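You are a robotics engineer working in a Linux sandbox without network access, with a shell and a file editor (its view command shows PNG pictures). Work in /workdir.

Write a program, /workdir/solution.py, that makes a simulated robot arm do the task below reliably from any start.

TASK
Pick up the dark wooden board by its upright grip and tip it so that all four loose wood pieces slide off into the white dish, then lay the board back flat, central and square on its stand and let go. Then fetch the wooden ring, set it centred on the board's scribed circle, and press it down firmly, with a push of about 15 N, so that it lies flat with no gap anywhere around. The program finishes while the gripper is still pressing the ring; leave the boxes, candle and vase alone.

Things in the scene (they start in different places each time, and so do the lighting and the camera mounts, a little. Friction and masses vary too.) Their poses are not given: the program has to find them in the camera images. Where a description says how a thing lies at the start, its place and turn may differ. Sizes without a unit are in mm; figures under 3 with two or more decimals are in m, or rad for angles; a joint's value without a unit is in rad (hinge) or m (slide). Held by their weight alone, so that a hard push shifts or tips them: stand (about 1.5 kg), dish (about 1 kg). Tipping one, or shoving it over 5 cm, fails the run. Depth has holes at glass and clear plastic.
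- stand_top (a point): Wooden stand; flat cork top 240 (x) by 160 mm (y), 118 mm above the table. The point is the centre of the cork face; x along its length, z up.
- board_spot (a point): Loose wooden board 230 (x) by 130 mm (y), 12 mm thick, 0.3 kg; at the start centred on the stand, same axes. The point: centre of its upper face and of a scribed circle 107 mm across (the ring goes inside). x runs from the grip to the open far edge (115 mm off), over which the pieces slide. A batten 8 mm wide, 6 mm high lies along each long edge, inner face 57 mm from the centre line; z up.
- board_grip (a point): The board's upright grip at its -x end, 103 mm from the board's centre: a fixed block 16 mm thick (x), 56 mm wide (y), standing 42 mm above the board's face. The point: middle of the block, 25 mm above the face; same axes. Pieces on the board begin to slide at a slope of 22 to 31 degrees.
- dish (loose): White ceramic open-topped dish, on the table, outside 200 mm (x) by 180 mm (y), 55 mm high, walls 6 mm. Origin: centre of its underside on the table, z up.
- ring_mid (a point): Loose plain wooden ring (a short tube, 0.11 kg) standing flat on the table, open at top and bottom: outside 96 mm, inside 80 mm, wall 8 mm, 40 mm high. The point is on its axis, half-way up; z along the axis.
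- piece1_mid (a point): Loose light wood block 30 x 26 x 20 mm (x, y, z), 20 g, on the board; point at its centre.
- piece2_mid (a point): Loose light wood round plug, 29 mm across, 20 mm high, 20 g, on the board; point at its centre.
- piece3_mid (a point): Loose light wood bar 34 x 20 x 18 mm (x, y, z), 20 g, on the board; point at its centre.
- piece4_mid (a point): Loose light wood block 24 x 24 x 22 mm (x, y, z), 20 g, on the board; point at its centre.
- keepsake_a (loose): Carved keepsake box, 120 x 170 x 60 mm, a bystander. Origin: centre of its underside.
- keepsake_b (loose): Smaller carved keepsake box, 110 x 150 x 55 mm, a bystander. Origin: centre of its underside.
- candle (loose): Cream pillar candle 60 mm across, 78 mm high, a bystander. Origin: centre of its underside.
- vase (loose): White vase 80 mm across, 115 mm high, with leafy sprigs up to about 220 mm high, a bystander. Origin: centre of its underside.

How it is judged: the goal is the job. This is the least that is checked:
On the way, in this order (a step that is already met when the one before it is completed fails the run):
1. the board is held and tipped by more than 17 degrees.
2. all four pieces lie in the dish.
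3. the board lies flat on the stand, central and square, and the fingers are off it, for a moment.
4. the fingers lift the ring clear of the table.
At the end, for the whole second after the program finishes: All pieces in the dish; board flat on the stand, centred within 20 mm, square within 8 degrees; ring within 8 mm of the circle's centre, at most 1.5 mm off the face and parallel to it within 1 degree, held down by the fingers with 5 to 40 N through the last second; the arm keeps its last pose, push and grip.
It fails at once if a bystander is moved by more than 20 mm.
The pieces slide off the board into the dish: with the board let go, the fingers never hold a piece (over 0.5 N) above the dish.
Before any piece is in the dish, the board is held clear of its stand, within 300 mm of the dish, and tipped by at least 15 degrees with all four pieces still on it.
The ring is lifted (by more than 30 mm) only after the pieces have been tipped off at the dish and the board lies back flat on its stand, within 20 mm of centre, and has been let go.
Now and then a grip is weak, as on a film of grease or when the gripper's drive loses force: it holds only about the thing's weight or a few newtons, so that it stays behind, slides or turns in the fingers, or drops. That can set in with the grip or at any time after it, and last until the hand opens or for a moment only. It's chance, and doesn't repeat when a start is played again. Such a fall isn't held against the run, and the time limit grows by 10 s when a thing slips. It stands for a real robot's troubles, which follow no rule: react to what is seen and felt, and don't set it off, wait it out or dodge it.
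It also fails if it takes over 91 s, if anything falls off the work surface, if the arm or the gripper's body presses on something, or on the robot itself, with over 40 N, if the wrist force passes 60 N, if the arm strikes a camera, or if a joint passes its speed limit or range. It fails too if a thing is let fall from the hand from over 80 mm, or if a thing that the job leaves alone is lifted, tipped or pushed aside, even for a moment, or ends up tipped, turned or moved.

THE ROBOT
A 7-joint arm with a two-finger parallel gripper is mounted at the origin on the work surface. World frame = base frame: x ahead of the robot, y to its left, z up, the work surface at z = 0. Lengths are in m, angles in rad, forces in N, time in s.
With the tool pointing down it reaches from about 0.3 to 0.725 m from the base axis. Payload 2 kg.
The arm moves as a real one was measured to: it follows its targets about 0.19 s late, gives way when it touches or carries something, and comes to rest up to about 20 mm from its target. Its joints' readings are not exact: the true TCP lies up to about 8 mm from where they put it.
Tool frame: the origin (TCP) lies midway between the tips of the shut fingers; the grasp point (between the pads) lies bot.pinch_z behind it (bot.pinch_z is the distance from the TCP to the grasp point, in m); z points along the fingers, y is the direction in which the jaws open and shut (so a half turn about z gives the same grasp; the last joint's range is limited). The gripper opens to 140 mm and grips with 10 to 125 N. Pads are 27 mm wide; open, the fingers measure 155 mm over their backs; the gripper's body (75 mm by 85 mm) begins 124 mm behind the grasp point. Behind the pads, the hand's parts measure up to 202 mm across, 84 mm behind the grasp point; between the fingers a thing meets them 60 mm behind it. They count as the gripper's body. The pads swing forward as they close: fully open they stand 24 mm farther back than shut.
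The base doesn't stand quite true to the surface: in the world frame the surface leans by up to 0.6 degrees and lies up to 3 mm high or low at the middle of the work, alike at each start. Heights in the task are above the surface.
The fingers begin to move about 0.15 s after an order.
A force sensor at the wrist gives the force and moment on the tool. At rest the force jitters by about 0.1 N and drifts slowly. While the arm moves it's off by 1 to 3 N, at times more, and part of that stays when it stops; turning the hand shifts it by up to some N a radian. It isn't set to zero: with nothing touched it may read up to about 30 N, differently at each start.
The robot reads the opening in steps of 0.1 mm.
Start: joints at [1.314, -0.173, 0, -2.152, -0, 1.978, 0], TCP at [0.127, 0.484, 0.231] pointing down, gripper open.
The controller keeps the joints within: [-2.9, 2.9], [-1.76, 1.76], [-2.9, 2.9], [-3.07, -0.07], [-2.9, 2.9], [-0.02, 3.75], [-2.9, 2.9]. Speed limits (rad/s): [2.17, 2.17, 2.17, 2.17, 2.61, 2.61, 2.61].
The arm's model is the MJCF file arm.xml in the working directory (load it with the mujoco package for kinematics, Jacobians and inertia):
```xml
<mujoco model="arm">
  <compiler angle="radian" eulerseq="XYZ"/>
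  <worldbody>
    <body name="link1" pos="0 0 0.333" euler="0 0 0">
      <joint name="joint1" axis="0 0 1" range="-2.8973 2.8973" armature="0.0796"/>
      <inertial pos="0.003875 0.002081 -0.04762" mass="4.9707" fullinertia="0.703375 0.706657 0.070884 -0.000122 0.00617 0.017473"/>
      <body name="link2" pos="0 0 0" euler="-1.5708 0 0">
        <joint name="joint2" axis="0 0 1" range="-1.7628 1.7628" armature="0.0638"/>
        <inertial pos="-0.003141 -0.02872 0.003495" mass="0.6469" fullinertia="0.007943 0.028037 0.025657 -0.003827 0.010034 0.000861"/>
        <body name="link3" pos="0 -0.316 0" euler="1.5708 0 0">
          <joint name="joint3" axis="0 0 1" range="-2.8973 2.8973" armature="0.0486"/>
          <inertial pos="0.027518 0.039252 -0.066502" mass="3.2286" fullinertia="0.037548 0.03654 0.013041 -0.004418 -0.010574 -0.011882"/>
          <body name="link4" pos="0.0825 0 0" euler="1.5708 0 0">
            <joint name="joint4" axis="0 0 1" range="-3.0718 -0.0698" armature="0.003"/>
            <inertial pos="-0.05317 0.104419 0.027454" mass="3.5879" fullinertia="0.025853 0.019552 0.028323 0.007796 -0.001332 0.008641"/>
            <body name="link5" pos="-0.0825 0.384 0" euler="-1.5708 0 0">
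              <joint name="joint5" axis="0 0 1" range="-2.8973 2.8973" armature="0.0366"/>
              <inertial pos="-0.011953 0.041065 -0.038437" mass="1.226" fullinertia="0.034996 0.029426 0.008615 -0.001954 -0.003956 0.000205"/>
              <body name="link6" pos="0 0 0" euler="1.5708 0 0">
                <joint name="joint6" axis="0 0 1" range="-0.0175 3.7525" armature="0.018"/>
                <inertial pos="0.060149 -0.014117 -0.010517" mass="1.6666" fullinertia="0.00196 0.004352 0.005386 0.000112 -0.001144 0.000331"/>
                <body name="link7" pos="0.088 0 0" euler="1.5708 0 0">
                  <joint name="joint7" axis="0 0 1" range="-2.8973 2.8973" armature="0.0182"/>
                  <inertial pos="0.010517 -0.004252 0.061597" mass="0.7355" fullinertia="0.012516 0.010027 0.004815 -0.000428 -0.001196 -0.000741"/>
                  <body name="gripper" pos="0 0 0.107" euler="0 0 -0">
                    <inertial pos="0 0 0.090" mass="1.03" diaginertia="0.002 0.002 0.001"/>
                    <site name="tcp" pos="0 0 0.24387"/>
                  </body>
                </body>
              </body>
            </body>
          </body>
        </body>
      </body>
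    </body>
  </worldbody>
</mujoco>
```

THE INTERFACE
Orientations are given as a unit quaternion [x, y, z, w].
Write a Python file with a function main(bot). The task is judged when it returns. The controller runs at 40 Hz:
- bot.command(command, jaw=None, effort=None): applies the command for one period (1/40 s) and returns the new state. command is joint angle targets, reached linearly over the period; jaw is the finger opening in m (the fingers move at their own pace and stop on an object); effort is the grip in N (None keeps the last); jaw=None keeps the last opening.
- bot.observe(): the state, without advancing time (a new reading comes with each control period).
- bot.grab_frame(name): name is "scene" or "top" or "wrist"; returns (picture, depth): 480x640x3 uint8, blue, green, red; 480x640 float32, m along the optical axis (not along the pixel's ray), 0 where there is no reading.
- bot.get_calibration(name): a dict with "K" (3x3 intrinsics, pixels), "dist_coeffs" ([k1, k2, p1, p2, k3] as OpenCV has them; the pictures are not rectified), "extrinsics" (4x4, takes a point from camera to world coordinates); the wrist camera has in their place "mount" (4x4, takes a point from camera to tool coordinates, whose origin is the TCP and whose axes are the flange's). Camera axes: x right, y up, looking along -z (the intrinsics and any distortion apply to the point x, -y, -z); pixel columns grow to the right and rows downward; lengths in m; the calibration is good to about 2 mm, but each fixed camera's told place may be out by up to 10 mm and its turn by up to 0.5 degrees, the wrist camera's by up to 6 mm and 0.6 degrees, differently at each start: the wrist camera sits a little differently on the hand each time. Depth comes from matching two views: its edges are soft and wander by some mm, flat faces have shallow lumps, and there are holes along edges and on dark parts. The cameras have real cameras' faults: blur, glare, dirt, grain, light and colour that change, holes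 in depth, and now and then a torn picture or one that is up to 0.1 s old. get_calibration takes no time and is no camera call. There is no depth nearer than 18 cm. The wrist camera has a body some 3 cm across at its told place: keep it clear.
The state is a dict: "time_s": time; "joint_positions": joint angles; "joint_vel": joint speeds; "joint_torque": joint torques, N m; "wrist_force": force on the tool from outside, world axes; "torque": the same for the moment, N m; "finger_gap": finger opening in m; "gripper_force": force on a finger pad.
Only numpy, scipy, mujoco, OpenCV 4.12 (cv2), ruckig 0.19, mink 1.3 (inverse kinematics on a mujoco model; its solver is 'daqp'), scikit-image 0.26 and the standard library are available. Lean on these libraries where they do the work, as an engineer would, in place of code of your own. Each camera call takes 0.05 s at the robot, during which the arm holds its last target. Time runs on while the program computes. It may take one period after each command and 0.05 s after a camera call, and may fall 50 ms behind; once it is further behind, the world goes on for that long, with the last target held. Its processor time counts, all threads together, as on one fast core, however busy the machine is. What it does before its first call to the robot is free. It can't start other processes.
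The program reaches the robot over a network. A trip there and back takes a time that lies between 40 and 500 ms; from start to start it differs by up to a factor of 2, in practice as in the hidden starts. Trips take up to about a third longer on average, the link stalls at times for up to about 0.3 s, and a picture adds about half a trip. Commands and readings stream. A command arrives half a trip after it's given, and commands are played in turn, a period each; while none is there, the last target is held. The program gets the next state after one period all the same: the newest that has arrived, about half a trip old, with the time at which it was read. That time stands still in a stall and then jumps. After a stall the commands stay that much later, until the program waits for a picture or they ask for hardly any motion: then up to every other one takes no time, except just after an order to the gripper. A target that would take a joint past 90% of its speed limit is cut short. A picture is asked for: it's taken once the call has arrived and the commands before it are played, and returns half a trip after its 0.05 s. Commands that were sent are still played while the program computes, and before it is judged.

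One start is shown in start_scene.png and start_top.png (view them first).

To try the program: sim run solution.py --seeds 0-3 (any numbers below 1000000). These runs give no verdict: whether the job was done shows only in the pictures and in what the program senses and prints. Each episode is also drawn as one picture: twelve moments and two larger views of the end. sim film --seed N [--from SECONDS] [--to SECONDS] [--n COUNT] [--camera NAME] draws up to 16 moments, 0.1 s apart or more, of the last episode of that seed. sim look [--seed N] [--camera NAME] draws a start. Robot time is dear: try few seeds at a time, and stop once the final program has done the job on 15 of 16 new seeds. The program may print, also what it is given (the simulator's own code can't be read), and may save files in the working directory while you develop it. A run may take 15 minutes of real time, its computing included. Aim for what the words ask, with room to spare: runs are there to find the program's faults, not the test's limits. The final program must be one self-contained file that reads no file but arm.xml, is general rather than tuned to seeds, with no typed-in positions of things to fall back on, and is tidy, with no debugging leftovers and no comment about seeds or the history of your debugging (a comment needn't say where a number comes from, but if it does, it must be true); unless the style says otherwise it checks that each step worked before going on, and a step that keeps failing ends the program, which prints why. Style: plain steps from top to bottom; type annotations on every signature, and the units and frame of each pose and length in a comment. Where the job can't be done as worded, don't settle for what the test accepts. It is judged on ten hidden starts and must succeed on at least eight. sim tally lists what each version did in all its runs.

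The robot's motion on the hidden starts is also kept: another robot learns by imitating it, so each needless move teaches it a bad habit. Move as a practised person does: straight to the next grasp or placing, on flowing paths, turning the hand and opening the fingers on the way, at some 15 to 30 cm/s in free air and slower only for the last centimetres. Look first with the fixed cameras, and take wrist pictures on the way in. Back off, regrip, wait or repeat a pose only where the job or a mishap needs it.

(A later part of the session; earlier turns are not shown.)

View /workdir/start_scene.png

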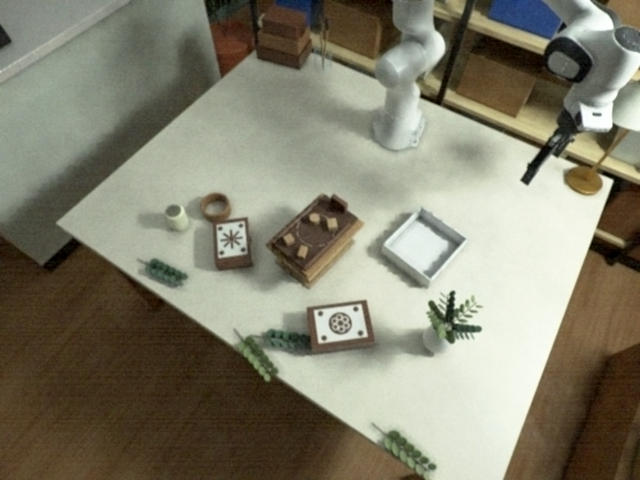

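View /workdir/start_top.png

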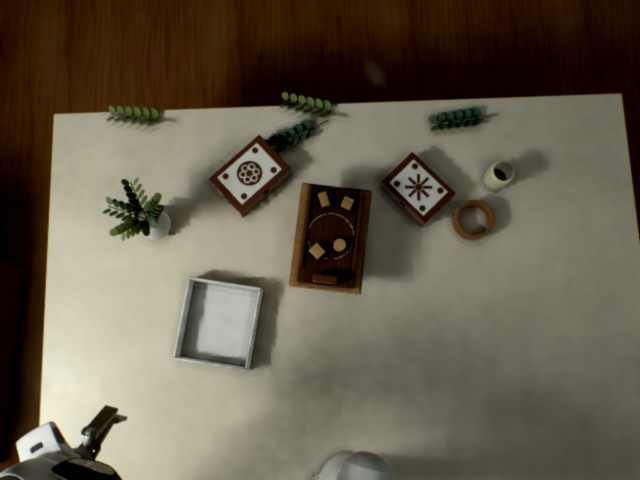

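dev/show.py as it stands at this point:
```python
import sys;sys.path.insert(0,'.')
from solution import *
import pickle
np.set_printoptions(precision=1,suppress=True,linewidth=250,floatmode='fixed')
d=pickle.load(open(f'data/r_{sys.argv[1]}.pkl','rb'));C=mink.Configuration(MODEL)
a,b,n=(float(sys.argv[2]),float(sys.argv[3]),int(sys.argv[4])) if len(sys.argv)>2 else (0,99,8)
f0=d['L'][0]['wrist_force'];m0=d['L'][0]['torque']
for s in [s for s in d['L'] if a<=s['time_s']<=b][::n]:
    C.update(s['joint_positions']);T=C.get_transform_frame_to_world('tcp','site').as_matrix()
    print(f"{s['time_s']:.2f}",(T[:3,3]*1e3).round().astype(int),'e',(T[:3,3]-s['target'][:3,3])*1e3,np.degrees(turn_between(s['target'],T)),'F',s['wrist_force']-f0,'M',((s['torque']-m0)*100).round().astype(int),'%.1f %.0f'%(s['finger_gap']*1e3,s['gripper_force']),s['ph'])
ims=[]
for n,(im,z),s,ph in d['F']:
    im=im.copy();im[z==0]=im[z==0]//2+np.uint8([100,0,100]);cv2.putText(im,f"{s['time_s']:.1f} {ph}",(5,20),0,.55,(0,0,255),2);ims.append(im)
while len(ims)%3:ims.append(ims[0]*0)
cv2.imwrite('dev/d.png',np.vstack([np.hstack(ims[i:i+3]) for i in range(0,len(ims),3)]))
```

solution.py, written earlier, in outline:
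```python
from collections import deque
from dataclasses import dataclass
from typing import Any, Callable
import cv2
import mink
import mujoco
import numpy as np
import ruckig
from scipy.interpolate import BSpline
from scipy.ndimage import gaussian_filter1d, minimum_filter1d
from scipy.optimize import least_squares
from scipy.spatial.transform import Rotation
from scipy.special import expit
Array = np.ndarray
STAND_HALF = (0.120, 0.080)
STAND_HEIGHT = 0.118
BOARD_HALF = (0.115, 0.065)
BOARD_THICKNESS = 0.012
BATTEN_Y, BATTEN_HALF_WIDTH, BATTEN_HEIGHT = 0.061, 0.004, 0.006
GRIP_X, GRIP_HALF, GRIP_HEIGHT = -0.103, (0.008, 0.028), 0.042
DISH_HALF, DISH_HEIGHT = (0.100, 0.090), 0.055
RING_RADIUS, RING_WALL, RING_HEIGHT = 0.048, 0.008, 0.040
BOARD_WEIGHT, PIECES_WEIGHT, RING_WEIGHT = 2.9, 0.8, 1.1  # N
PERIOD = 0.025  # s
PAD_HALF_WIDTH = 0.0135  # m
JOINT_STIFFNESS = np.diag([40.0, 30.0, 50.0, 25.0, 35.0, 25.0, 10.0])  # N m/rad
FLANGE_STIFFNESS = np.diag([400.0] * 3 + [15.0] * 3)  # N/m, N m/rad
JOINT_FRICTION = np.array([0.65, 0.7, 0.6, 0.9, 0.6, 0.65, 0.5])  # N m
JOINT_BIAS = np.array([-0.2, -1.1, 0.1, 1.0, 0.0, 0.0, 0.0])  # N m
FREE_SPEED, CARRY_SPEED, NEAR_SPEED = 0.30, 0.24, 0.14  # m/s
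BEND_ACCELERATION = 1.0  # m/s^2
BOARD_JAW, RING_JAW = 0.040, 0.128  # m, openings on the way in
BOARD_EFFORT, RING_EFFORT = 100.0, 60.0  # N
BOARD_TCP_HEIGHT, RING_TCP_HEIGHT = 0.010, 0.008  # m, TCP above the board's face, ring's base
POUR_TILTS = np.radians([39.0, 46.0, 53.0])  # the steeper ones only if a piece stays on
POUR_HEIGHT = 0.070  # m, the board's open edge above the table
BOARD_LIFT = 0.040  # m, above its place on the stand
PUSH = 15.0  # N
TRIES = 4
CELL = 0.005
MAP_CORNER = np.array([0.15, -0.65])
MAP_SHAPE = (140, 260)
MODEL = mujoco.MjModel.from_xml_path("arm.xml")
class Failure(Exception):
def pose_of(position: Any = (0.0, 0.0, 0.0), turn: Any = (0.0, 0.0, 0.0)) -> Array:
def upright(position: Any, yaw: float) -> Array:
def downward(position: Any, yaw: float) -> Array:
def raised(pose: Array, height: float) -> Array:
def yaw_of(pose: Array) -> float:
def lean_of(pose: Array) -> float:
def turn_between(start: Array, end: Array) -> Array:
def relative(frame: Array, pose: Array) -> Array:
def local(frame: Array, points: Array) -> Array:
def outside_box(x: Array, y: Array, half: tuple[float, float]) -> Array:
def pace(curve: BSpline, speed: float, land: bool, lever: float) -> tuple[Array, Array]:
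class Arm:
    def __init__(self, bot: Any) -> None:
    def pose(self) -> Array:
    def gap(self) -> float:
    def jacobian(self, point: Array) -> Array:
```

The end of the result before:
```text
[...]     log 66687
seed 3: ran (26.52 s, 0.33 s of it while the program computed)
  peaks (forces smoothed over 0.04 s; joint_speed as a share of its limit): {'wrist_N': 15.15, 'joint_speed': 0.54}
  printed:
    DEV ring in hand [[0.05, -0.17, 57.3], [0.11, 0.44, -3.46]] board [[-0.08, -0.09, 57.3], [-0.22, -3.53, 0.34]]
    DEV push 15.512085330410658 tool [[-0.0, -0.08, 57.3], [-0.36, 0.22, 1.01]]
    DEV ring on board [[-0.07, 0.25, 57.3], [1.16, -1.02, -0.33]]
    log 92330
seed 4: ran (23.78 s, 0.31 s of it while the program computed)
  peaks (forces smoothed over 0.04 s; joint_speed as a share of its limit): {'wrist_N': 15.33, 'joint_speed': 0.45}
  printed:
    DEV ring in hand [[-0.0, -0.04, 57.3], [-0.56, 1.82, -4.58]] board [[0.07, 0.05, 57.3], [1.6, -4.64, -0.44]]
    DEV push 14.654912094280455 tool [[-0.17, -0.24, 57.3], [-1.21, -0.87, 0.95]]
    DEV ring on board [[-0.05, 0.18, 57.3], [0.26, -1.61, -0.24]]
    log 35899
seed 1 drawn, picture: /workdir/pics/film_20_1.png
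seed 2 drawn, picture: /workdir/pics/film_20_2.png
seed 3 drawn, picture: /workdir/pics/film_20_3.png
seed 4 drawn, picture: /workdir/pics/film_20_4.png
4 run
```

```bash
cd /workdir; cat > dev/circ.py <<'E'
import sys;sys.path.insert(0,'.')
from solution import *
import pickle
from scipy.ndimage import map_coordinates
np.set_printoptions(precision=1,suppress=True,linewidth=250,floatmode='fixed')
class B:
    def __init__(s,f,c):s.f,s.c=f,c
    def get_calibration(s,n):return s.c[n]
    def grab_frame(s,n):return s.f
C=mink.Configuration(MODEL)
for k in sys.argv[1:]:
  d=pickle.load(open(f'data/r_{k}.pkl','rb'));home=spot_board(height_map(Camera(B(d['F'][0][1],d['cal']),'top')))[1];print(k)
  for n,f,s,ph in d['F']:
    if n!='wrist' or 'take_ring' in ph or 'pour' in ph:continue
    c=Camera(B(f,d['cal']),n);C.update(s['joint_positions']);T=C.get_transform_frame_to_world('tcp','site').as_matrix()
    p=c.points();x,y,z=p.T;p=p[(np.abs(x) > .02) | (np.abs(y) < s['finger_gap'] / 2 - 0.002) | (z > 0.004)]
    P=p@T[:3,:3].T+T[:3,3]
    if 'ring' in ph:P=P[np.hypot(*local(T,P).T[:2])>.052]
    b=fit_board(P,home)
    if b is None:print(ph,None);continue
    if 'reach' in ph:home=b
    g=f[0].mean(2);a=np.linspace(0,6.28,180);best=[]
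    def samp(dx,dy,r):
        pts=np.c_[dx+r*np.cos(a),dy+r*np.sin(a),0*a];pc=local(T@c.pose,pts@b[:3,:3].T+b[:3,3])*[1,-1,-1]
        uv=cv2.projectPoints(pc,np.zeros(3),np.zeros(3),c.K,c.distortion)[0][:,0];return map_coordinates(g,uv.T[::-1],order=1)
    for dx in np.arange(-.005,.0051,.0005):
      for dy in np.arange(-.005,.0051,.0005):
        best.append((np.clip(samp(dx,dy,.0535)-np.maximum(samp(dx,dy,.0512),samp(dx,dy,.0558)),0,200).mean(),dx*1e3,dy*1e3))
    r=relative(home,b);print('  ',ph[:20],'vs home',r[:3,3]*1e3,round(np.degrees(yaw_of(r)),1),'circle off',np.array(max(best)))
E
python dev/circ.py 17098 66687 35899; python dev/show.py 17098 0 99 6
```

View /workdir/pics/film_20_1.png

```text
17098
   reach_for_board/view vs home [0.0 0.0 0.0] 0.0 circle off [55.5 -0.5 -0.0]
   view_board/look/poin vs home [-6.0  1.3 -0.5] -0.3 circle off [68.1 -0.0 -0.0]
   bring_ring/look/poin vs home [-5.7 -3.9 -0.2] -0.3 circle off [31.7  0.5 -0.0]
   press_ring/look/poin vs home [-6.0 -3.1 -0.7] -0.1 circle off [24.6 -0.0 -0.0]
66687
   reach_for_board/view vs home [0.0 0.0 0.0] 0.0 circle off [51.0  0.5  0.5]
   view_board/look/poin vs home [-4.1 -1.5 -0.4] -0.5 circle off [62.5  0.5 -0.0]
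   bring_ring/look/poin vs home [-4.9 -4.6  0.2] -0.6 circle off [35.5  0.5 -0.0]
   press_ring/look/poin vs home [-6.7 -4.0 -0.5] -0.8 circle off [18.7  2.0 -0.5]
35899
   reach_for_board/view vs home [0.0 0.0 0.0] 0.0 circle off [54.0 -0.0 -0.0]
   view_board/look/poin vs home [-2.9 -4.1 -0.3] -0.7 circle off [72.4  1.0 -0.0]
   bring_ring/look/poin vs home [-0.2 -8.9 -0.7] -0.9 circle off [39.4 -1.0  0.5]
   press_ring/look/poin vs home [-0.6 -8.7 -1.4] -0.7 circle off [17.9 -1.5  0.5]
0.37 [127 483 229] e [-0.0  0.0  0.0] [ 0.0  0.0 -0.0] F [0.0 0.0 0.0] M [0 0 0] 140.0 0 reach_for_board/move
0.54 [127 483 229] e [-2.0  2.9 -0.1] [-0.0 -0.0 -0.2] F [-0.1  0.2 -0.1] M [-1  0  0] 140.0 0 reach_for_board/move
0.68 [127 483 229] e [-11.6  16.6  -0.4] [-0.0  0.0 -1.1] F [-0.4  0.5 -0.5] M [4 4 1] 130.1 0 reach_for_board/move
0.82 [130 480 229] e [-26.6  39.9  -1.6] [-0.1  0.0 -2.6] F [-1.1  1.4 -0.5] M [10  9  1] 96.8 0 reach_for_board/move
0.98 [146 464 228] e [-35.9  58.8  -2.7] [-0.3  0.1 -3.7] F [-0.6  1.1 -0.2] M [14 10  1] 55.1 0 reach_for_board/move
1.14 [172 434 229] e [-35.1  65.1  -2.2] [-0.2  0.1 -4.1] F [-1.5  1.1 -1.1] M [12  2  1] 40.0 0 reach_for_board/move
1.27 [196 400 231] e [-36.2  67.4  -1.0] [-0.4  0.3 -4.6] F [0.5 1.1 0.8] M [-1 -5  2] 40.0 0 reach_for_board/move
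1.43 [223 360 232] e [-34.9  63.5   0.3] [-0.4  0.4 -4.4] F [ 2.2  1.6 -1.3] M [ 0 -4  2] 40.0 0 reach_for_board/move
1.59 [248 321 232] e [-34.8  60.4   0.7] [-0.3  0.5 -4.3] F [-0.8  2.0 -0.8] M [-1 -3  1] 40.0 0 reach_for_board/move
1.72 [267 291 232] e [-40.7  66.5   1.0] [-0.1  0.5 -4.8] F [-0.3 -0.0 -0.3] M [-4 -5  2] 40.0 0 reach_for_board/move
1.90 [295 249 231] e [-38.4  60.5   1.2] [ 0.0  0.4 -4.3] F [0.4 1.3 1.1] M [ 0 -1  1] 40.0 0 reach_for_board/move
2.04 [317 214 230] e [-41.3  61.8   2.0] [ 0.0  0.4 -4.5] F [-0.2  1.0  0.3] M [-3 -2  4] 40.0 0 reach_for_board/move
2.19 [342 177 230] e [-42.4  60.7   3.8] [ 0.2  0.3 -4.5] F [ 1.5  2.2 -0.6] M [-2 -4  2] 40.0 0 reach_for_board/move
2.33 [363 144 228] e [-46.1  64.0   7.0] [ 0.3  0.0 -4.7] F [0.8 0.9 0.6] M [-4 -1  3] 40.0 0 reach_for_board/move
2.49 [390 104 225] e [-36.7  48.4  10.6] [ 0.3 -0.2 -3.7] F [0.9 1.5 0.1] M [-3 -1  3] 40.0 0 reach_for_board/move
2.64 [413  69 220] e [-18.5  21.3  10.5] [ 0.3 -0.4 -1.8] F [ 2.1 -0.3  0.8] M [-22 -15   3] 40.0 0 reach_for_board/move
2.78 [426  51 213] e [-7.3  4.8  7.3] [ 0.2 -0.1 -0.7] F [ 1.3 -0.1  0.8] M [-20 -11   4] 40.0 0 reach_for_board/move
2.93 [430  47 207] e [-3.4  1.5  2.4] [ 0.2  0.1 -0.2] F [0.5 0.8 0.1] M [-6 -6  4] 40.0 0 reach_for_board/move
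3.36 [431  47 204] e [-2.4  1.6 -0.4] [ 0.1  0.2 -0.1] F [0.4 1.1 0.1] M [-2 -3  2] 40.0 0 take_board/move
3.50 [431  47 204] e [-5.2  7.8  5.8] [ 0.2  0.2 -0.5] F [0.5 1.3 0.0] M [-2 -4  5] 40.0 0 take_board/move
3.64 [432  46 204] e [-8.4 15.8 21.7] [ 0.4  0.2 -1.1] F [ 0.6  1.7 -0.1] M [6 3 2] 40.0 0 take_board/move
3.80 [437  37 195] e [-4.9 11.4 31.6] [ 0.4  0.0 -0.8] F [1.2 0.9 1.2] M [-2 -2  3] 40.0 0 take_board/move
3.95 [442  27 176] e [-0.7  3.6 24.9] [ 0.4 -0.0 -0.5] F [-0.2  0.1 -1.7] M [-11  -6   2] 40.0 0 take_board/move
4.11 [443  25 158] e [ 0.5  1.6 13.8] [ 0.4  0.1 -0.2] F [ 1.1  1.0 -0.7] M [-4 -4  2] 40.0 0 take_board/move
4.25 [444  26 150] e [1.0 2.1 6.6] [ 0.4  0.1 -0.1] F [ 0.7  0.6 -0.5] M [-1 -4  3] 40.0 0 take_board/move
4.42 [444  26 145] e [0.9 2.0 1.8] [ 0.3  0.1 -0.1] F [ 0.7  1.0 -0.1] M [-2 -2  3] 40.0 0 take_board/grip/hold
4.53 [444  25 144] e [0.8 1.7 1.4] [ 0.3  0.1 -0.1] F [ 0.8  1.1 -0.0] M [-1 -2  4] 40.0 0 take_board/grip/hold
4.70 [444  25 144] e [0.7 1.4 1.3] [ 0.2  0.1 -0.1] F [ 0.5  0.9 -0.1] M [-2 -3  4] 28.0 0 take_board/grip/hold
4.86 [444  25 145] e [0.8 1.3 1.4] [ 0.2  0.1 -0.0] F [0.0 1.2 2.4] M [ 3 25  4] 12.3 99 pour/move
5.00 [444  25 145] e [ 0.8  1.3 -5.4] [ 0.2  0.1 -0.0] F [-0.2  1.0  3.0] M [ 1 34  2] 12.3 99 pour/move
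5.16 [444  25 145] e [  1.0   1.3 -21.6] [ 0.2  0.0 -0.0] F [ 0.1  0.8 -3.6] M [-6 30  3] 12.3 98 pour/move
5.31 [443  25 152] e [  2.5   3.3 -28.2] [0.2 0.2 0.2] F [ 0.2  1.0 -5.5] M [-16  38   4] 12.3 98 pour/move
5.44 [444  25 167] e [ 15.6  17.2 -16.4] [0.1 0.3 1.3] F [ 1.0  1.1 -4.1] M [-13  34   1] 12.3 98 pour/move
5.61 [441  20 181] e [34.8 36.7 -3.9] [0.1 0.1 2.7] F [ 1.4  2.8 -3.3] M [11 16  5] 12.3 98 pour/move
5.76 [426   2 184] e [42.9 43.0 -1.9] [0.1 0.4 3.3] F [ 1.0  2.8 -4.4] M [ 7 20  4] 12.3 98 pour/move
5.90 [405 -24 185] e [44.8 42.0 -0.5] [0.1 0.6 3.4] F [ 0.1  1.2 -4.3] M [-16  33   4] 12.3 98 pour/move
6.06 [380 -52 186] e [43.1 39.6  0.8] [0.1 0.7 3.3] F [ 1.0  0.2 -3.0] M [-13  32   3] 12.3 98 pour/move
6.21 [356 -76 186] e [42.3 40.0  1.7] [0.1 0.5 3.3] F [ 0.4  1.4 -3.5] M [-8 35  3] 12.3 98 pour/move
6.37 [ 331 -102  185] e [39.9 39.0  2.6] [0.1 0.0 3.2] F [-0.1  1.1 -4.8] M [-10  36   3] 12.3 98 pour/move
6.51 [ 309 -125  184] e [39.6 40.6  4.3] [ 0.2 -0.8  3.3] F [ 0.6  0.3 -4.1] M [-9 39  4] 12.3 98 pour/move
6.63 [ 289 -145  183] e [35.2 37.6  7.1] [ 0.2 -2.3  3.1] F [ 0.5  0.3 -3.8] M [-5 36  5] 12.3 98 pour/move
6.78 [ 266 -170  180] e [14.1 16.8 11.1] [-0.1 -4.4  1.6] F [-1.3  0.1 -4.8] M [-23  42   0] 12.3 98 pour/move
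6.96 [ 249 -187  175] e [-5.9 -0.3 14.5] [-0.4 -7.3  0.3] F [-2.6 -0.9 -3.5] M [-33  46   2] 12.3 98 pour/move
7.10 [ 248 -187  168] e [-11.6  -0.2  11.3] [-0.7 -8.6  0.2] F [-0.7  0.8 -3.7] M [1 6 4] 12.3 98 pour/move
7.25 [ 252 -185  161] e [-16.3   1.9  -4.1] [-0.8 -8.9  0.3] F [ 0.7  0.6 -5.1] M [  5 -30   3] 12.3 98 pour/move
7.39 [ 256 -185  160] e [-21.5   2.6 -18.3] [ -0.5 -10.4   0.3] F [-0.3 -0.1 -5.8] M [ -1 -49   1] 12.3 98 pour/move
7.56 [ 265 -184  172] e [-22.6   2.9 -20.7] [ -0.3 -10.2   0.3] F [ 0.1  0.2 -5.2] M [ -4 -83   2] 12.3 98 pour/move
7.71 [ 275 -184  186] e [-21.3   3.0 -20.8] [ -0.0 -10.0   0.3] F [ 1.0  0.4 -4.7] M [  -3 -113    2] 12.3 98 pour/move
7.87 [ 286 -185  200] e [-16.3   2.6 -15.5] [ 0.2 -7.5  0.2] F [ 0.4  0.6 -4.9] M [  -9 -143    1] 12.3 98 pour/move
7.99 [ 294 -185  209] e [-9.7  2.1 -8.7] [ 0.3 -4.6  0.2] F [ 1.2  0.9 -3.6] M [  -7 -164    1] 12.3 99 pour/move
8.12 [ 301 -186  214] e [-2.3  1.2 -3.4] [ 0.4 -2.2  0.2] F [ 2.2  0.5 -4.5] M [  -9 -181    1] 12.3 98 pour/hold
8.31 [ 306 -188  214] e [ 2.9 -0.4 -3.4] [ 0.5 -1.1  0.1] F [ 0.8  0.6 -4.6] M [ -12 -185    3] 12.3 98 pour/hold
8.46 [ 308 -188  214] e [ 4.2 -1.2 -4.3] [ 0.5 -0.9  0.0] F [ 1.0  0.5 -4.8] M [ -10 -185    3] 12.3 98 pour/hold
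8.89 [ 306 -188  215] e [ 2.8 -0.9 -3.2] [ 0.2 -0.4 -0.0] F [ 0.9  0.3 -4.8] M [  -9 -183    2] 12.3 98 lay_board/move
9.04 [ 306 -188  215] e [ 3.4 -0.7 -2.2] [0.1 0.6 0.0] F [ 0.9  0.5 -4.8] M [  -9 -185    2] 12.3 98 lay_board/move
9.19 [ 306 -188  215] e [ 6.6 -1.2  1.6] [ 0.1  5.3 -0.0] F [ 1.2  0.4 -4.6] M [  -9 -182    1] 12.3 98 lay_board/move
9.33 [ 307 -189  213] e [11.3 -6.0  6.5] [-0.4 12.2 -0.2] F [ 2.0  0.6 -5.2] M [  -7 -186    1] 12.3 98 lay_board/move
9.50 [ 308 -190  208] e [ 11.2 -17.3   9.9] [-0.6 15.0 -1.0] F [ 1.9  0.3 -5.2] M [ -12 -152    2] 12.3 98 lay_board/move
9.61 [ 307 -188  206] e [  2.1 -34.0  14.0] [-0.5 16.4 -2.2] F [ 0.7 -0.2 -3.5] M [ -23 -107    7] 12.3 98 lay_board/move
9.78 [ 308 -174  202] e [-13.6 -44.8  13.2] [-0.1 11.3 -3.2] F [-0.6 -1.4 -2.0] M [-31 -34   7] 12.3 98 lay_board/move
9.93 [ 314 -147  194] e [-28.6 -45.9   6.8] [ 0.1  6.5 -3.6] F [-0.7  0.0 -3.5] M [-20  12   1] 12.3 98 lay_board/move
10.09 [ 326 -116  187] e [-38.0 -42.2  -1.0] [ 0.1  3.0 -3.3] F [ 0.5  0.9 -3.8] M [-2 22  2] 12.3 98 lay_board/move
10.24 [343 -89 184] e [-43.7 -42.6  -3.7] [-0.2  1.5 -3.4] F [ 0.3  0.5 -2.4] M [-8 27  3] 12.3 98 lay_board/move
10.39 [361 -63 186] e [-47.1 -43.8  -2.1] [-0.3  0.9 -3.6] F [ 0.6  0.6 -3.3] M [-7 29  2] 12.3 98 lay_board/move
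10.54 [382 -36 187] e [-47.7 -43.1   1.3] [-0.4  0.5 -3.5] F [ 0.1  0.1 -3.9] M [-8 30  3] 12.3 98 lay_board/move
10.69 [403 -10 188] e [-37.8 -30.6   4.8] [-0.4  0.3 -2.5] F [ 0.3  0.0 -3.0] M [-6 28  5] 12.3 98 lay_board/move
10.84 [421  12 186] e [-21.7 -11.2  15.9] [-0.4  0.3 -1.0] F [ 0.7  3.1 -2.5] M [17  9  5] 12.3 98 lay_board/move
10.99 [431  22 180] e [-12.1  -1.5  24.6] [-0.4  0.5 -0.2] F [ 2.8  3.0 -0.1] M [34 -3  5] 12.3 98 lay_board/move
11.13 [433  23 164] e [-10.3  -1.0  17.0] [-0.4  0.7 -0.1] F [ 0.6  1.5 -3.9] M [-5 24  3] 12.3 98 lay_board/move
11.29 [433  23 149] e [-10.0  -1.0   5.5] [-0.4  1.0 -0.1] F [ 0.6  1.3 -3.9] M [-9 24  3] 12.3 98 lay_board/move
11.45 [436  23 146] e [-6.7 -0.7  3.1] [-0.4  0.6 -0.1] F [ 0.5  0.8 -1.9] M [6 9 8] 12.3 98 lay_board/move
11.58 [437  23 146] e [-6.2 -0.7  3.1] [-0.4  0.5 -0.1] F [ 0.3  0.9 -2.0] M [ 3 19  6] 12.3 98 lay_board/release/hold
11.73 [437  23 146] e [-5.7 -0.7  3.0] [-0.4  0.4 -0.1] F [ 0.6  0.9 -2.1] M [ 0 14  6] 12.3 98 lay_board/release/hold
11.89 [437  23 144] e [-6.1 -0.7  1.0] [-0.4  0.6 -0.1] F [0.7 1.1 0.1] M [-1 -4  3] 32.5 0 lay_board/release/hold
12.30 [437  23 144] e [-6.0 -0.7 -1.7] [-0.4  0.6 -0.1] F [0.6 1.1 0.2] M [-1 -4  2] 40.0 0 take_ring/move
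12.42 [437  23 144] e [ -6.0  -0.7 -16.2] [-0.4  0.6 -0.1] F [0.7 0.7 0.2] M [-1 -2  2] 40.0 0 take_ring/move
12.59 [439  23 148] e [ -4.5  -0.6 -41.4] [-0.4  0.5 -0.1] F [ 0.9  1.7 -1.5] M [-2 -3  3] 40.0 0 take_ring/move
12.74 [442  23 169] e [ -1.2  -0.5 -44.3] [-0.4  0.4 -0.1] F [0.2 0.2 0.1] M [-2 -7  3] 40.0 0 take_ring/move
12.90 [444  23 203] e [ -5.5 -14.3 -20.0] [-0.4  0.1  0.7] F [2.2 1.3 1.7] M [ 0 -4  3] 40.0 0 take_ring/move
13.04 [445  24 222] e [-19.8 -47.4  -6.7] [-0.3 -0.2  2.7] F [-0.3 -0.6  2.1] M [-22   9   4] 40.0 0 take_ring/move
13.20 [453  43 228] e [-30.0 -68.9  -3.0] [-0.3 -0.4  4.1] F [-0.4 -1.4  0.7] M [-31  13   5] 68.6 0 take_ring/move
13.34 [468  80 233] e [-33.3 -71.5   0.6] [-0.2 -0.7  4.4] F [ 1.5  0.4 -0.3] M [0 2 2] 104.1 0 take_ring/move
13.49 [485 122 236] e [-34.3 -70.4   3.2] [-0.1 -0.9  4.5] F [-0.9  0.3  0.2] M [0 1 4] 127.9 0 take_ring/move
13.65 [503 163 237] e [-33.9 -69.4   5.3] [-0.0 -0.9  4.4] F [ 1.2  0.5 -0.5] M [-4  2  3] 128.0 0 take_ring/move
13.79 [520 200 237] e [-35.1 -72.4   8.2] [ 0.0 -0.9  4.5] F [ 0.8 -0.1  0.2] M [-3  1  2] 128.0 0 take_ring/move
13.96 [540 244 235] e [-33.3 -67.9  13.4] [ 0.0 -0.8  4.2] F [-0.0  1.5  0.7] M [-3  1  3] 128.0 0 take_ring/move
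14.10 [557 282 231] e [-29.8 -59.8  21.8] [ 0.0 -0.8  3.7] F [0.3 0.7 0.9] M [-4  2  4] 128.0 0 take_ring/move
14.25 [574 320 222] e [-17.9 -33.3  31.5] [ 0.0 -0.6  2.1] F [0.6 0.8 2.3] M [14 -6  1] 128.0 0 take_ring/move
14.38 [585 342 208] e [ -7.0 -11.2  53.3] [-0.1 -0.4  0.8] F [0.5 1.6 1.5] M [15 -4  2] 128.0 0 take_ring/move
14.55 [592 350 181] e [-0.1 -3.1 67.0] [-0.2 -0.2  0.3] F [0.1 0.5 1.9] M [-11  -1   2] 128.0 0 take_ring/move
14.71 [595 352 138] e [ 3.5 -1.0 50.3] [-0.2 -0.2  0.3] F [0.3 1.0 0.1] M [-2 -3  2] 128.0 0 take_ring/move
14.85 [596 352 100] e [ 4.4 -0.4 23.4] [-0.3 -0.1  0.3] F [ 0.4  0.5 -0.4] M [-4 -3  3] 128.0 0 take_ring/move
14.99 [596 352  80] e [ 4.0 -0.5  4.0] [-0.3 -0.0  0.3] F [ 0.2  0.3 -0.9] M [-2 -1  2] 128.0 0 take_ring/look/hold
15.42 [596 352  75] e [ 4.0 -0.4 -0.1] [-0.3 -0.1  0.2] F [0.4 0.2 0.2] M [-2 -2  1] 128.0 0 take_ring/move
15.53 [596 352  75] e [3.2 0.7 6.9] [-0.2  0.1  0.2] F [0.3 0.3 0.0] M [-2 -1  2] 128.0 0 take_ring/move
15.73 [595 352  74] e [ 1.5  2.6 24.3] [0.1 0.3 0.2] F [0.4 0.8 0.1] M [ 0 -4  1] 128.0 0 take_ring/move
15.88 [595 352  67] e [-0.1  3.0 34.9] [0.2 0.4 0.1] F [0.0 0.1 1.3] M [-3  0  4] 128.0 0 take_ring/move
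16.03 [593 351  47] e [-1.4  2.7 26.9] [ 0.3  0.3 -0.0] F [-0.2  0.1 -0.1] M [-4  1  2] 128.0 0 take_ring/move
16.18 [592 351  31] e [-2.4  2.2 17.0] [ 0.3  0.3 -0.1] F [-0.5  1.0 -0.3] M [-5  1  2] 128.0 0 take_ring/move
16.29 [592 350  23] e [-2.6  2.1 10.3] [ 0.3  0.3 -0.1] F [ 0.4  0.7 -0.1] M [-2  1  3] 128.0 0 take_ring/move
16.47 [593 350  17] e [-2.4  2.0  4.9] [ 0.3  0.3 -0.1] F [ 0.2  0.4 -0.4] M [-2  1  2] 128.0 0 take_ring/arrive/hold
16.62 [593 350  17] e [-2.1  1.9  4.5] [ 0.3  0.2 -0.1] F [0.2 0.4 0.0] M [-2 -1  2] 128.0 0 take_ring/arrive/hold
16.77 [593 350  17] e [-1.9  1.6  4.5] [ 0.3  0.2 -0.1] F [0.2 0.3 0.0] M [-2  1  3] 128.0 0 take_ring/arrive/hold
16.90 [593 349  17] e [-1.5  1.0  4.6] [ 0.2  0.2 -0.1] F [0.3 0.3 0.0] M [-3  2  2] 128.0 0 take_ring/grip/hold
17.06 [594 349  17] e [-1.0  0.3  4.5] [ 0.1  0.1 -0.1] F [0.0 0.3 0.2] M [-3  1  2] 128.0 0 take_ring/grip/hold
17.22 [594 348  16] e [-0.6 -0.1  3.9] [ 0.1  0.0 -0.0] F [ 0.2  0.5 -0.3] M [-1  0  2] 118.1 0 take_ring/grip/hold
17.37 [596 349  19] e [0.8 0.5 6.5] [ 0.2 -0.2 -0.1] F [0.6 0.0 0.7] M [ 1 -7  1] 93.3 65 bring_ring/move
17.51 [595 348  17] e [ 0.1  0.1 -0.7] [ 0.1 -0.1 -0.1] F [-0.2 -0.1  8.8] M [-25  88   5] 93.3 66 bring_ring/move
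17.68 [595 349  17] e [  0.2   0.1 -20.2] [ 0.1 -0.1 -0.1] F [ 0.0  0.3 -0.4] M [-3  6  2] 93.3 65 bring_ring/move
17.82 [595 348  20] e [  0.1   0.0 -52.3] [ 0.1 -0.0 -0.1] F [-0.0  0.4 -2.8] M [-3  5  1] 93.3 65 bring_ring/move
17.98 [597 349  40] e [  2.1   1.0 -76.6] [ 0.0  0.0 -0.1] F [ 0.2  0.5 -2.7] M [ 1 -1  2] 93.3 65 bring_ring/move
18.12 [599 350  79] e [  4.1   1.9 -81.0] [ 0.0 -0.0 -0.2] F [ 0.4  0.6 -1.8] M [ 3 -3  1] 93.3 65 bring_ring/move
18.27 [599 350 127] e [  4.1   2.5 -58.1] [ 0.0 -0.1 -0.2] F [ 1.0  1.0 -0.7] M [2 0 2] 93.3 65 bring_ring/move
18.43 [597 349 171] e [  6.1  18.7 -26.8] [ 0.0 -0.2 -0.2] F [0.2 0.5 1.9] M [-1  3  2] 93.3 65 bring_ring/move
18.56 [596 347 191] e [ 12.9  55.1 -14.7] [ 0.0 -0.3 -0.2] F [0.0 2.1 0.9] M [28  1  1] 93.3 65 bring_ring/move
18.72 [596 328 200] e [20.8 80.5 -9.4] [-0.1 -0.2 -0.2] F [ 0.3  1.8 -0.8] M [28 -3  1] 93.3 65 bring_ring/move
18.87 [594 287 207] e [28.1 83.3 -3.4] [-0.2 -0.1 -0.3] F [0.4 0.7 0.9] M [ 2 -3  1] 93.3 65 bring_ring/move
19.02 [589 239 211] e [31.9 79.4  1.8] [-0.3 -0.1 -0.3] F [ 0.3  0.2 -0.3] M [-5 -5  1] 93.3 65 bring_ring/move
19.17 [579 194 212] e [30.9 78.0  7.1] [-0.4  0.0 -0.3] F [-0.5 -1.0 -0.6] M [-2 -1  2] 93.3 65 bring_ring/move
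19.32 [568 149 211] e [27.5 72.8 16.3] [-0.4  0.1 -0.3] F [ 0.7 -0.4 -0.5] M [-1  0  1] 93.3 65 bring_ring/move
19.48 [557 102 205] e [19.7 44.6 24.3] [-0.4  0.2 -0.3] F [-0.3 -0.2 -0.3] M [-4  0  1] 93.3 65 bring_ring/move
19.62 [547  64 193] e [11.2 11.7 23.1] [-0.4  0.3 -0.2] F [-0.6 -2.1 -0.4] M [-35   4   3] 93.3 65 bring_ring/move
19.76 [542  51 179] e [ 5.7 -1.1 13.9] [-0.4  0.3 -0.2] F [ 0.3 -1.4 -0.6] M [-19   6   2] 93.3 65 bring_ring/move
19.92 [538  50 168] e [ 2.1 -2.1  2.5] [-0.3  0.3 -0.1] F [-0.1  0.3 -1.3] M [0 4 1] 93.3 65 bring_ring/look/hold
20.36 [537  50 165] e [ 1.5 -2.0 -0.2] [-0.3  0.2 -0.1] F [-0.0  0.5 -0.9] M [-1  0  1] 93.3 65 press_ring/move
20.49 [537  50 165] e [1.2 0.2 4.1] [-0.4  0.3 -0.0] F [ 0.3  0.5 -0.8] M [-1  1  2] 93.3 65 press_ring/move
20.66 [538  50 164] e [ 1.0  2.6 12.2] [-0.3  0.3  0.0] F [ 0.2  0.3 -0.3] M [ 2 -1  1] 93.3 65 press_ring/move
20.81 [537  49 159] e [ 0.5  1.7 12.5] [-0.2  0.1  0.0] F [ 0.0 -0.0 -0.7] M [-2  0  2] 93.3 65 press_ring/move
20.96 [535  48 153] e [-1.2  0.9  7.2] [-0.1 -0.1  0.0] F [-0.0  0.2 -1.4] M [-3  3  2] 93.3 65 press_ring/move
21.09 [535  48 150] e [-2.0  1.0  4.8] [-0.0 -0.1  0.0] F [ 0.1  0.3 -1.1] M [-1  4  2] 93.3 65 press_ring/arrive/hold
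21.26 [535  49 150] e [-1.9  1.2  4.6] [-0.0 -0.1  0.0] F [ 0.3  0.3 -0.8] M [-2  1  1] 93.3 65 press_ring/arrive/hold
21.40 [535  49 150] e [-1.9  1.2  4.6] [ 0.0 -0.1  0.0] F [ 0.3  0.4 -0.8] M [-2  2  1] 93.3 65 press_ring/arrive/hold
21.53 [535  48 150] e [-1.9  0.8  4.6] [ 0.0 -0.1  0.0] F [ 0.0  0.4 -0.7] M [-3  3  2] 93.3 65 press_ring/arrive/hold
21.71 [535  48 150] e [-1.8  0.3  4.3] [ 0.0 -0.1  0.0] F [ 0.1  0.3 -0.4] M [-3  3  2] 93.3 65 press_ring
21.85 [535  47 149] e [-1.6 -0.1  3.2] [ 0.0 -0.1 -0.0] F [ 0.4  0.2 -0.1] M [-2  0  2] 93.3 65 press_ring
22.01 [534  47 145] e [-2.8 -0.3 -0.6] [ 0.0  0.2 -0.0] F [1.2 0.8 1.6] M [  4 -34   0] 93.3 65 press_ring
22.16 [534  47 145] e [-2.7 -0.3 -0.7] [ 0.0  0.2 -0.0] F [-0.9  0.3  7.0] M [-5  9  2] 93.3 66 press_ring
22.31 [534  47 145] e [-2.8 -0.3 -0.9] [ 0.0  0.2 -0.0] F [-1.1  0.2 10.6] M [-2  2  2] 93.3 66 press_ring
22.46 [534  47 145] e [-2.9 -0.3 -1.0] [ 0.0  0.3 -0.0] F [-1.5  0.2 13.9] M [-3  7  3] 93.3 66 press_ring
22.60 [534  47 145] e [-2.9 -0.3 -1.0] [ 0.0  0.3 -0.0] F [-1.6  0.4 14.0] M [-3  6  2] 93.3 66 press_ring
22.75 [534  47 145] e [-2.9 -0.3 -1.0] [ 0.0  0.3 -0.0] F [-1.6  0.3 13.9] M [-2  6  1] 93.3 66 press_ring
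22.89 [534  47 145] e [-2.9 -0.3 -1.0] [ 0.0  0.3 -0.0] F [-1.4  0.4 14.1] M [-1  4  2] 93.3 66 press_ring
23.04 [534  47 145] e [-3.0 -0.3 -1.0] [ 0.0  0.3 -0.0] F [-1.6  0.3 14.4] M [-1  4  2] 93.3 66 press_ring
```

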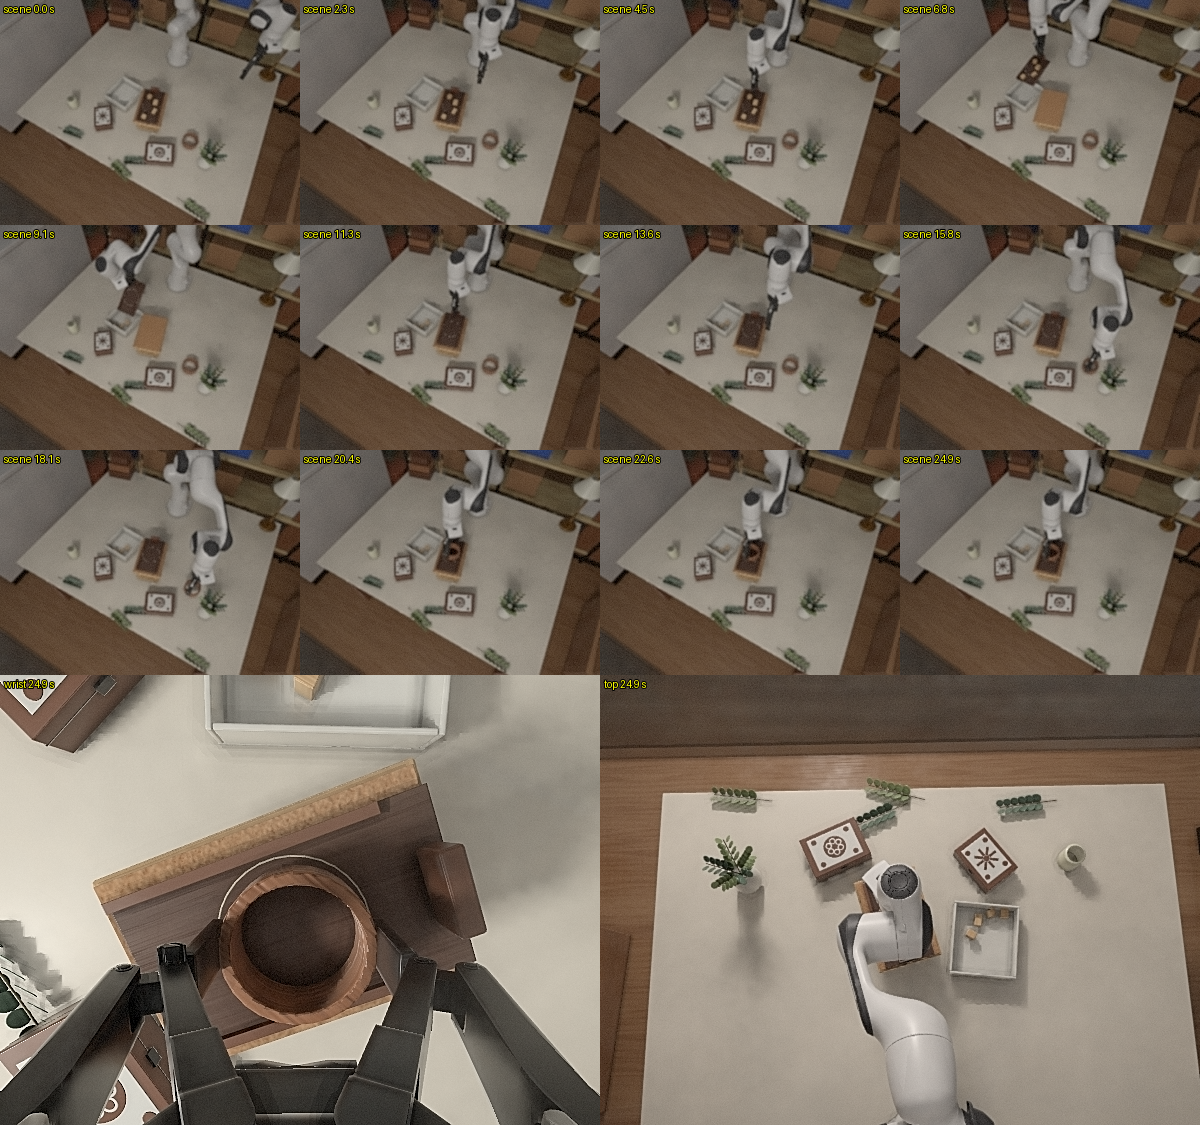

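```bash
cd /workdir; cat > dev/fric.py <<'E'
import pickle,numpy as np,mujoco,glob
from scipy.ndimage import gaussian_filter1d
np.set_printoptions(precision=3,suppress=True,linewidth=220)
M=mujoco.MjModel.from_xml_path('arm.xml');D=mujoco.MjData(M)
al=[]
for k in (17098,66687,92330,35899):
    L=pickle.load(open(f'data/r_{k}.pkl','rb'))['L'];t=np.array([l['time_s'] for l in L]);t,i=np.unique(t,return_index=True);L=[L[j] for j in i]
    V=np.array([l['joint_vel'] for l in L]);A=gaussian_filter1d(np.gradient(V,t,axis=0),1,axis=0);R=[];G=[];ok=[]
    for l,a in zip(L,A):
        D.qpos[:]=l['joint_positions'];D.qvel[:]=l['joint_vel'];D.qacc[:]=a;mujoco.mj_inverse(M,D);r=l['joint_torque']-D.qfrc_inverse
        J=np.zeros((3,7));mujoco.mj_jac(M,D,J,None,D.site_xpos[0]+D.site_xmat[0].reshape(3,3)@[0,.1*(l['lift']>2),0],8)
        R.append(r-J[2]*l['lift']);G.append(D.qfrc_bias.copy());ok.append('press' not in l['ph'] and l['ph'].endswith('move'))
    R,G,ok=map(np.array,(R,G,ok));al.append((R[ok],G[ok],V[ok]))
    print(k,[ [round(float(np.median(R[ok&(s*V[:,j]>.02),j])),2) if (ok&(s*V[:,j]>.02)).sum()>3 else None for s in (1,-1)] for j in range(7)])
R,G,V=(np.vstack(x) for x in zip(*al))
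for j in range(7):
    m=abs(V[:,j])>.02;s=np.sign(V[m,j])
    for nm,A in (('basic',np.c_[s,s*0+1]),('full',np.c_[s,s*0+1,V[m,j],s*abs(G[m,j]),G[m,j]])):
        x=np.linalg.lstsq(A,R[m,j],rcond=None)[0];print(j,nm,m.sum(),x,np.std(A@x-R[m,j]).round(2),np.percentile(G[m,j],[5,95]))
L=pickle.load(open('data/r_17098.pkl','rb'))['L']
for l in L[::30]:print(l['time_s'],l['trim'],l['ph'])
E
python dev/fric.py
```

```text
17098 [[0.66, -1.01], [-0.5, -2.57], [0.95, -0.49], [2.04, 0.15], [0.65, -0.94], [0.82, -0.63], [0.53, -0.54]]
66687 [[0.6, -1.09], [-0.37, -2.47], [0.79, -0.66], [1.85, -0.0], [0.64, -0.93], [0.73, -0.72], [0.53, -0.53]]
92330 [[0.61, -1.01], [-0.35, -2.41], [0.87, -0.54], [1.9, -0.02], [0.62, -0.96], [0.78, -0.66], [0.54, -0.54]]
35899 [[0.59, -1.07], [-0.58, -2.69], [0.75, -0.6], [2.01, 0.14], [0.62, -0.99], [0.78, -0.66], [0.51, -0.53]]
0 basic 1609 [ 0.835 -0.226] 0.15 [-0.348  0.373]
0 full 1609 [ 0.933 -0.229 -0.246 -0.022  0.049] 0.14 [-0.348  0.373]
1 basic 2071 [ 1.023 -1.519] 0.41 [-41.457 -11.246]
1 full 2071 [ 1.032 -0.899  0.095 -0.001  0.026] 0.34 [-41.457 -11.246]
2 basic 153 [0.704 0.14 ] 0.14 [-1.297  0.304]
2 full 153 [ 0.763  0.186 -0.701  0.211  0.353] 0.13 [-1.297  0.304]
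3 basic 2009 [0.922 0.986] 0.3 [21.169 23.815]
3 full 2009 [ 0.039 -0.957  0.038  0.038  0.084] 0.29 [21.169 23.815]
4 basic 449 [ 0.789 -0.156] 0.04 [0.259 1.246]
4 full 449 [ 0.815 -0.179 -0.079 -0.017  0.031] 0.04 [0.259 1.246]
5 basic 1859 [0.722 0.048] 0.12 [1.033 2.526]
5 full 1859 [ 0.541 -0.083  0.051  0.073  0.057] 0.11 [1.033 2.526]
6 basic 1618 [ 0.535 -0.001] 0.03 [-0.037  0.   ]
6 full 1618 [ 0.533 -0.003 -0.002  0.392 -0.249] 0.03 [-0.037  0.   ]
0.3667 [-0.2 -1.1  0.1  1.   0.   0.   0. ] reach_for_board/move
1.1417 [-0.134 -1.173  0.146  0.986  0.009 -0.     0.016] reach_for_board/move
1.9 [-0.047 -1.231  0.237  0.923  0.011 -0.003  0.02 ] reach_for_board/move
2.6417 [-0.016 -1.232  0.294  0.923  0.009 -0.004  0.018] reach_for_board/move
3.6417 [-0.288 -1.346  0.8    1.503 -0.034  0.131 -0.013] take_board/move
4.4167 [-0.301 -1.469  1.02   1.48  -0.159  0.131 -0.018] take_board/grip/hold
5.1583 [-0.386 -1.548  1.06   1.301 -0.314  0.132 -0.012] pour/move
5.9 [-0.359 -1.677  1.11   1.225 -0.388  0.146 -0.011] pour/move
6.6333 [-0.233 -1.754  1.177  1.154 -0.383  0.168 -0.007] pour/move
7.3917 [-0.52  -1.547  0.86   1.329 -0.121  0.277 -0.048] pour/move
8.125 [-0.723 -0.702  0.519  0.97  -0.15   0.488 -0.014] pour/hold
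9.1917 [-0.043 -1.311  0.327  0.685 -0.441 -0.113  0.138] lay_board/move
9.9333 [ 0.309 -1.424  0.257 -0.219 -0.58  -0.877  0.154] lay_board/move
10.6917 [ 0.18  -1.436  0.177 -0.154 -0.566 -0.817  0.145] lay_board/move
11.45 [-0.206 -1.674 -0.067  0.699 -0.437 -0.505  0.093] lay_board/move
12.4167 [-0.41  -1.867 -0.171  1.497 -0.23  -0.108  0.001] take_ring/move
13.2 [-0.459 -1.998 -0.181  1.822 -0.095  0.037 -0.045] take_ring/move
13.9583 [-0.538 -1.895 -0.236  1.777 -0.088  0.016 -0.053] take_ring/move
14.7083 [-0.646 -1.856 -0.303  1.778 -0.074 -0.01  -0.061] take_ring/move
15.7333 [-0.372 -3.009 -0.002  1.651  0.194  0.012  0.025] take_ring/move
16.4667 [-0.482 -3.1   -0.051  1.726  0.056  0.027  0.044] take_ring/arrive/hold
17.2167 [-0.705 -2.766 -0.205  1.702 -0.309  0.055  0.044] take_ring/grip/hold
17.975 [-0.66  -2.108 -0.104  1.406 -0.393 -0.042  0.031] bring_ring/move
18.7167 [-0.606 -2.049 -0.051  1.289 -0.386 -0.05   0.023] bring_ring/move
19.475 [-0.399 -2.072  0.112  1.246 -0.359 -0.032  0.034] bring_ring/move
20.4917 [ 0.043 -2.99   0.546  1.404 -0.123  0.023  0.012] press_ring/move
21.2583 [-0.126 -2.762  0.581  1.481  0.06   0.049 -0.024] press_ring/arrive/hold
22.0083 [-0.406 -2.061  0.449  1.327  0.052  0.077 -0.031] press_ring
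22.75 [-0.406 -2.061  0.449  1.327  0.052  0.077 -0.031] press_ring
```

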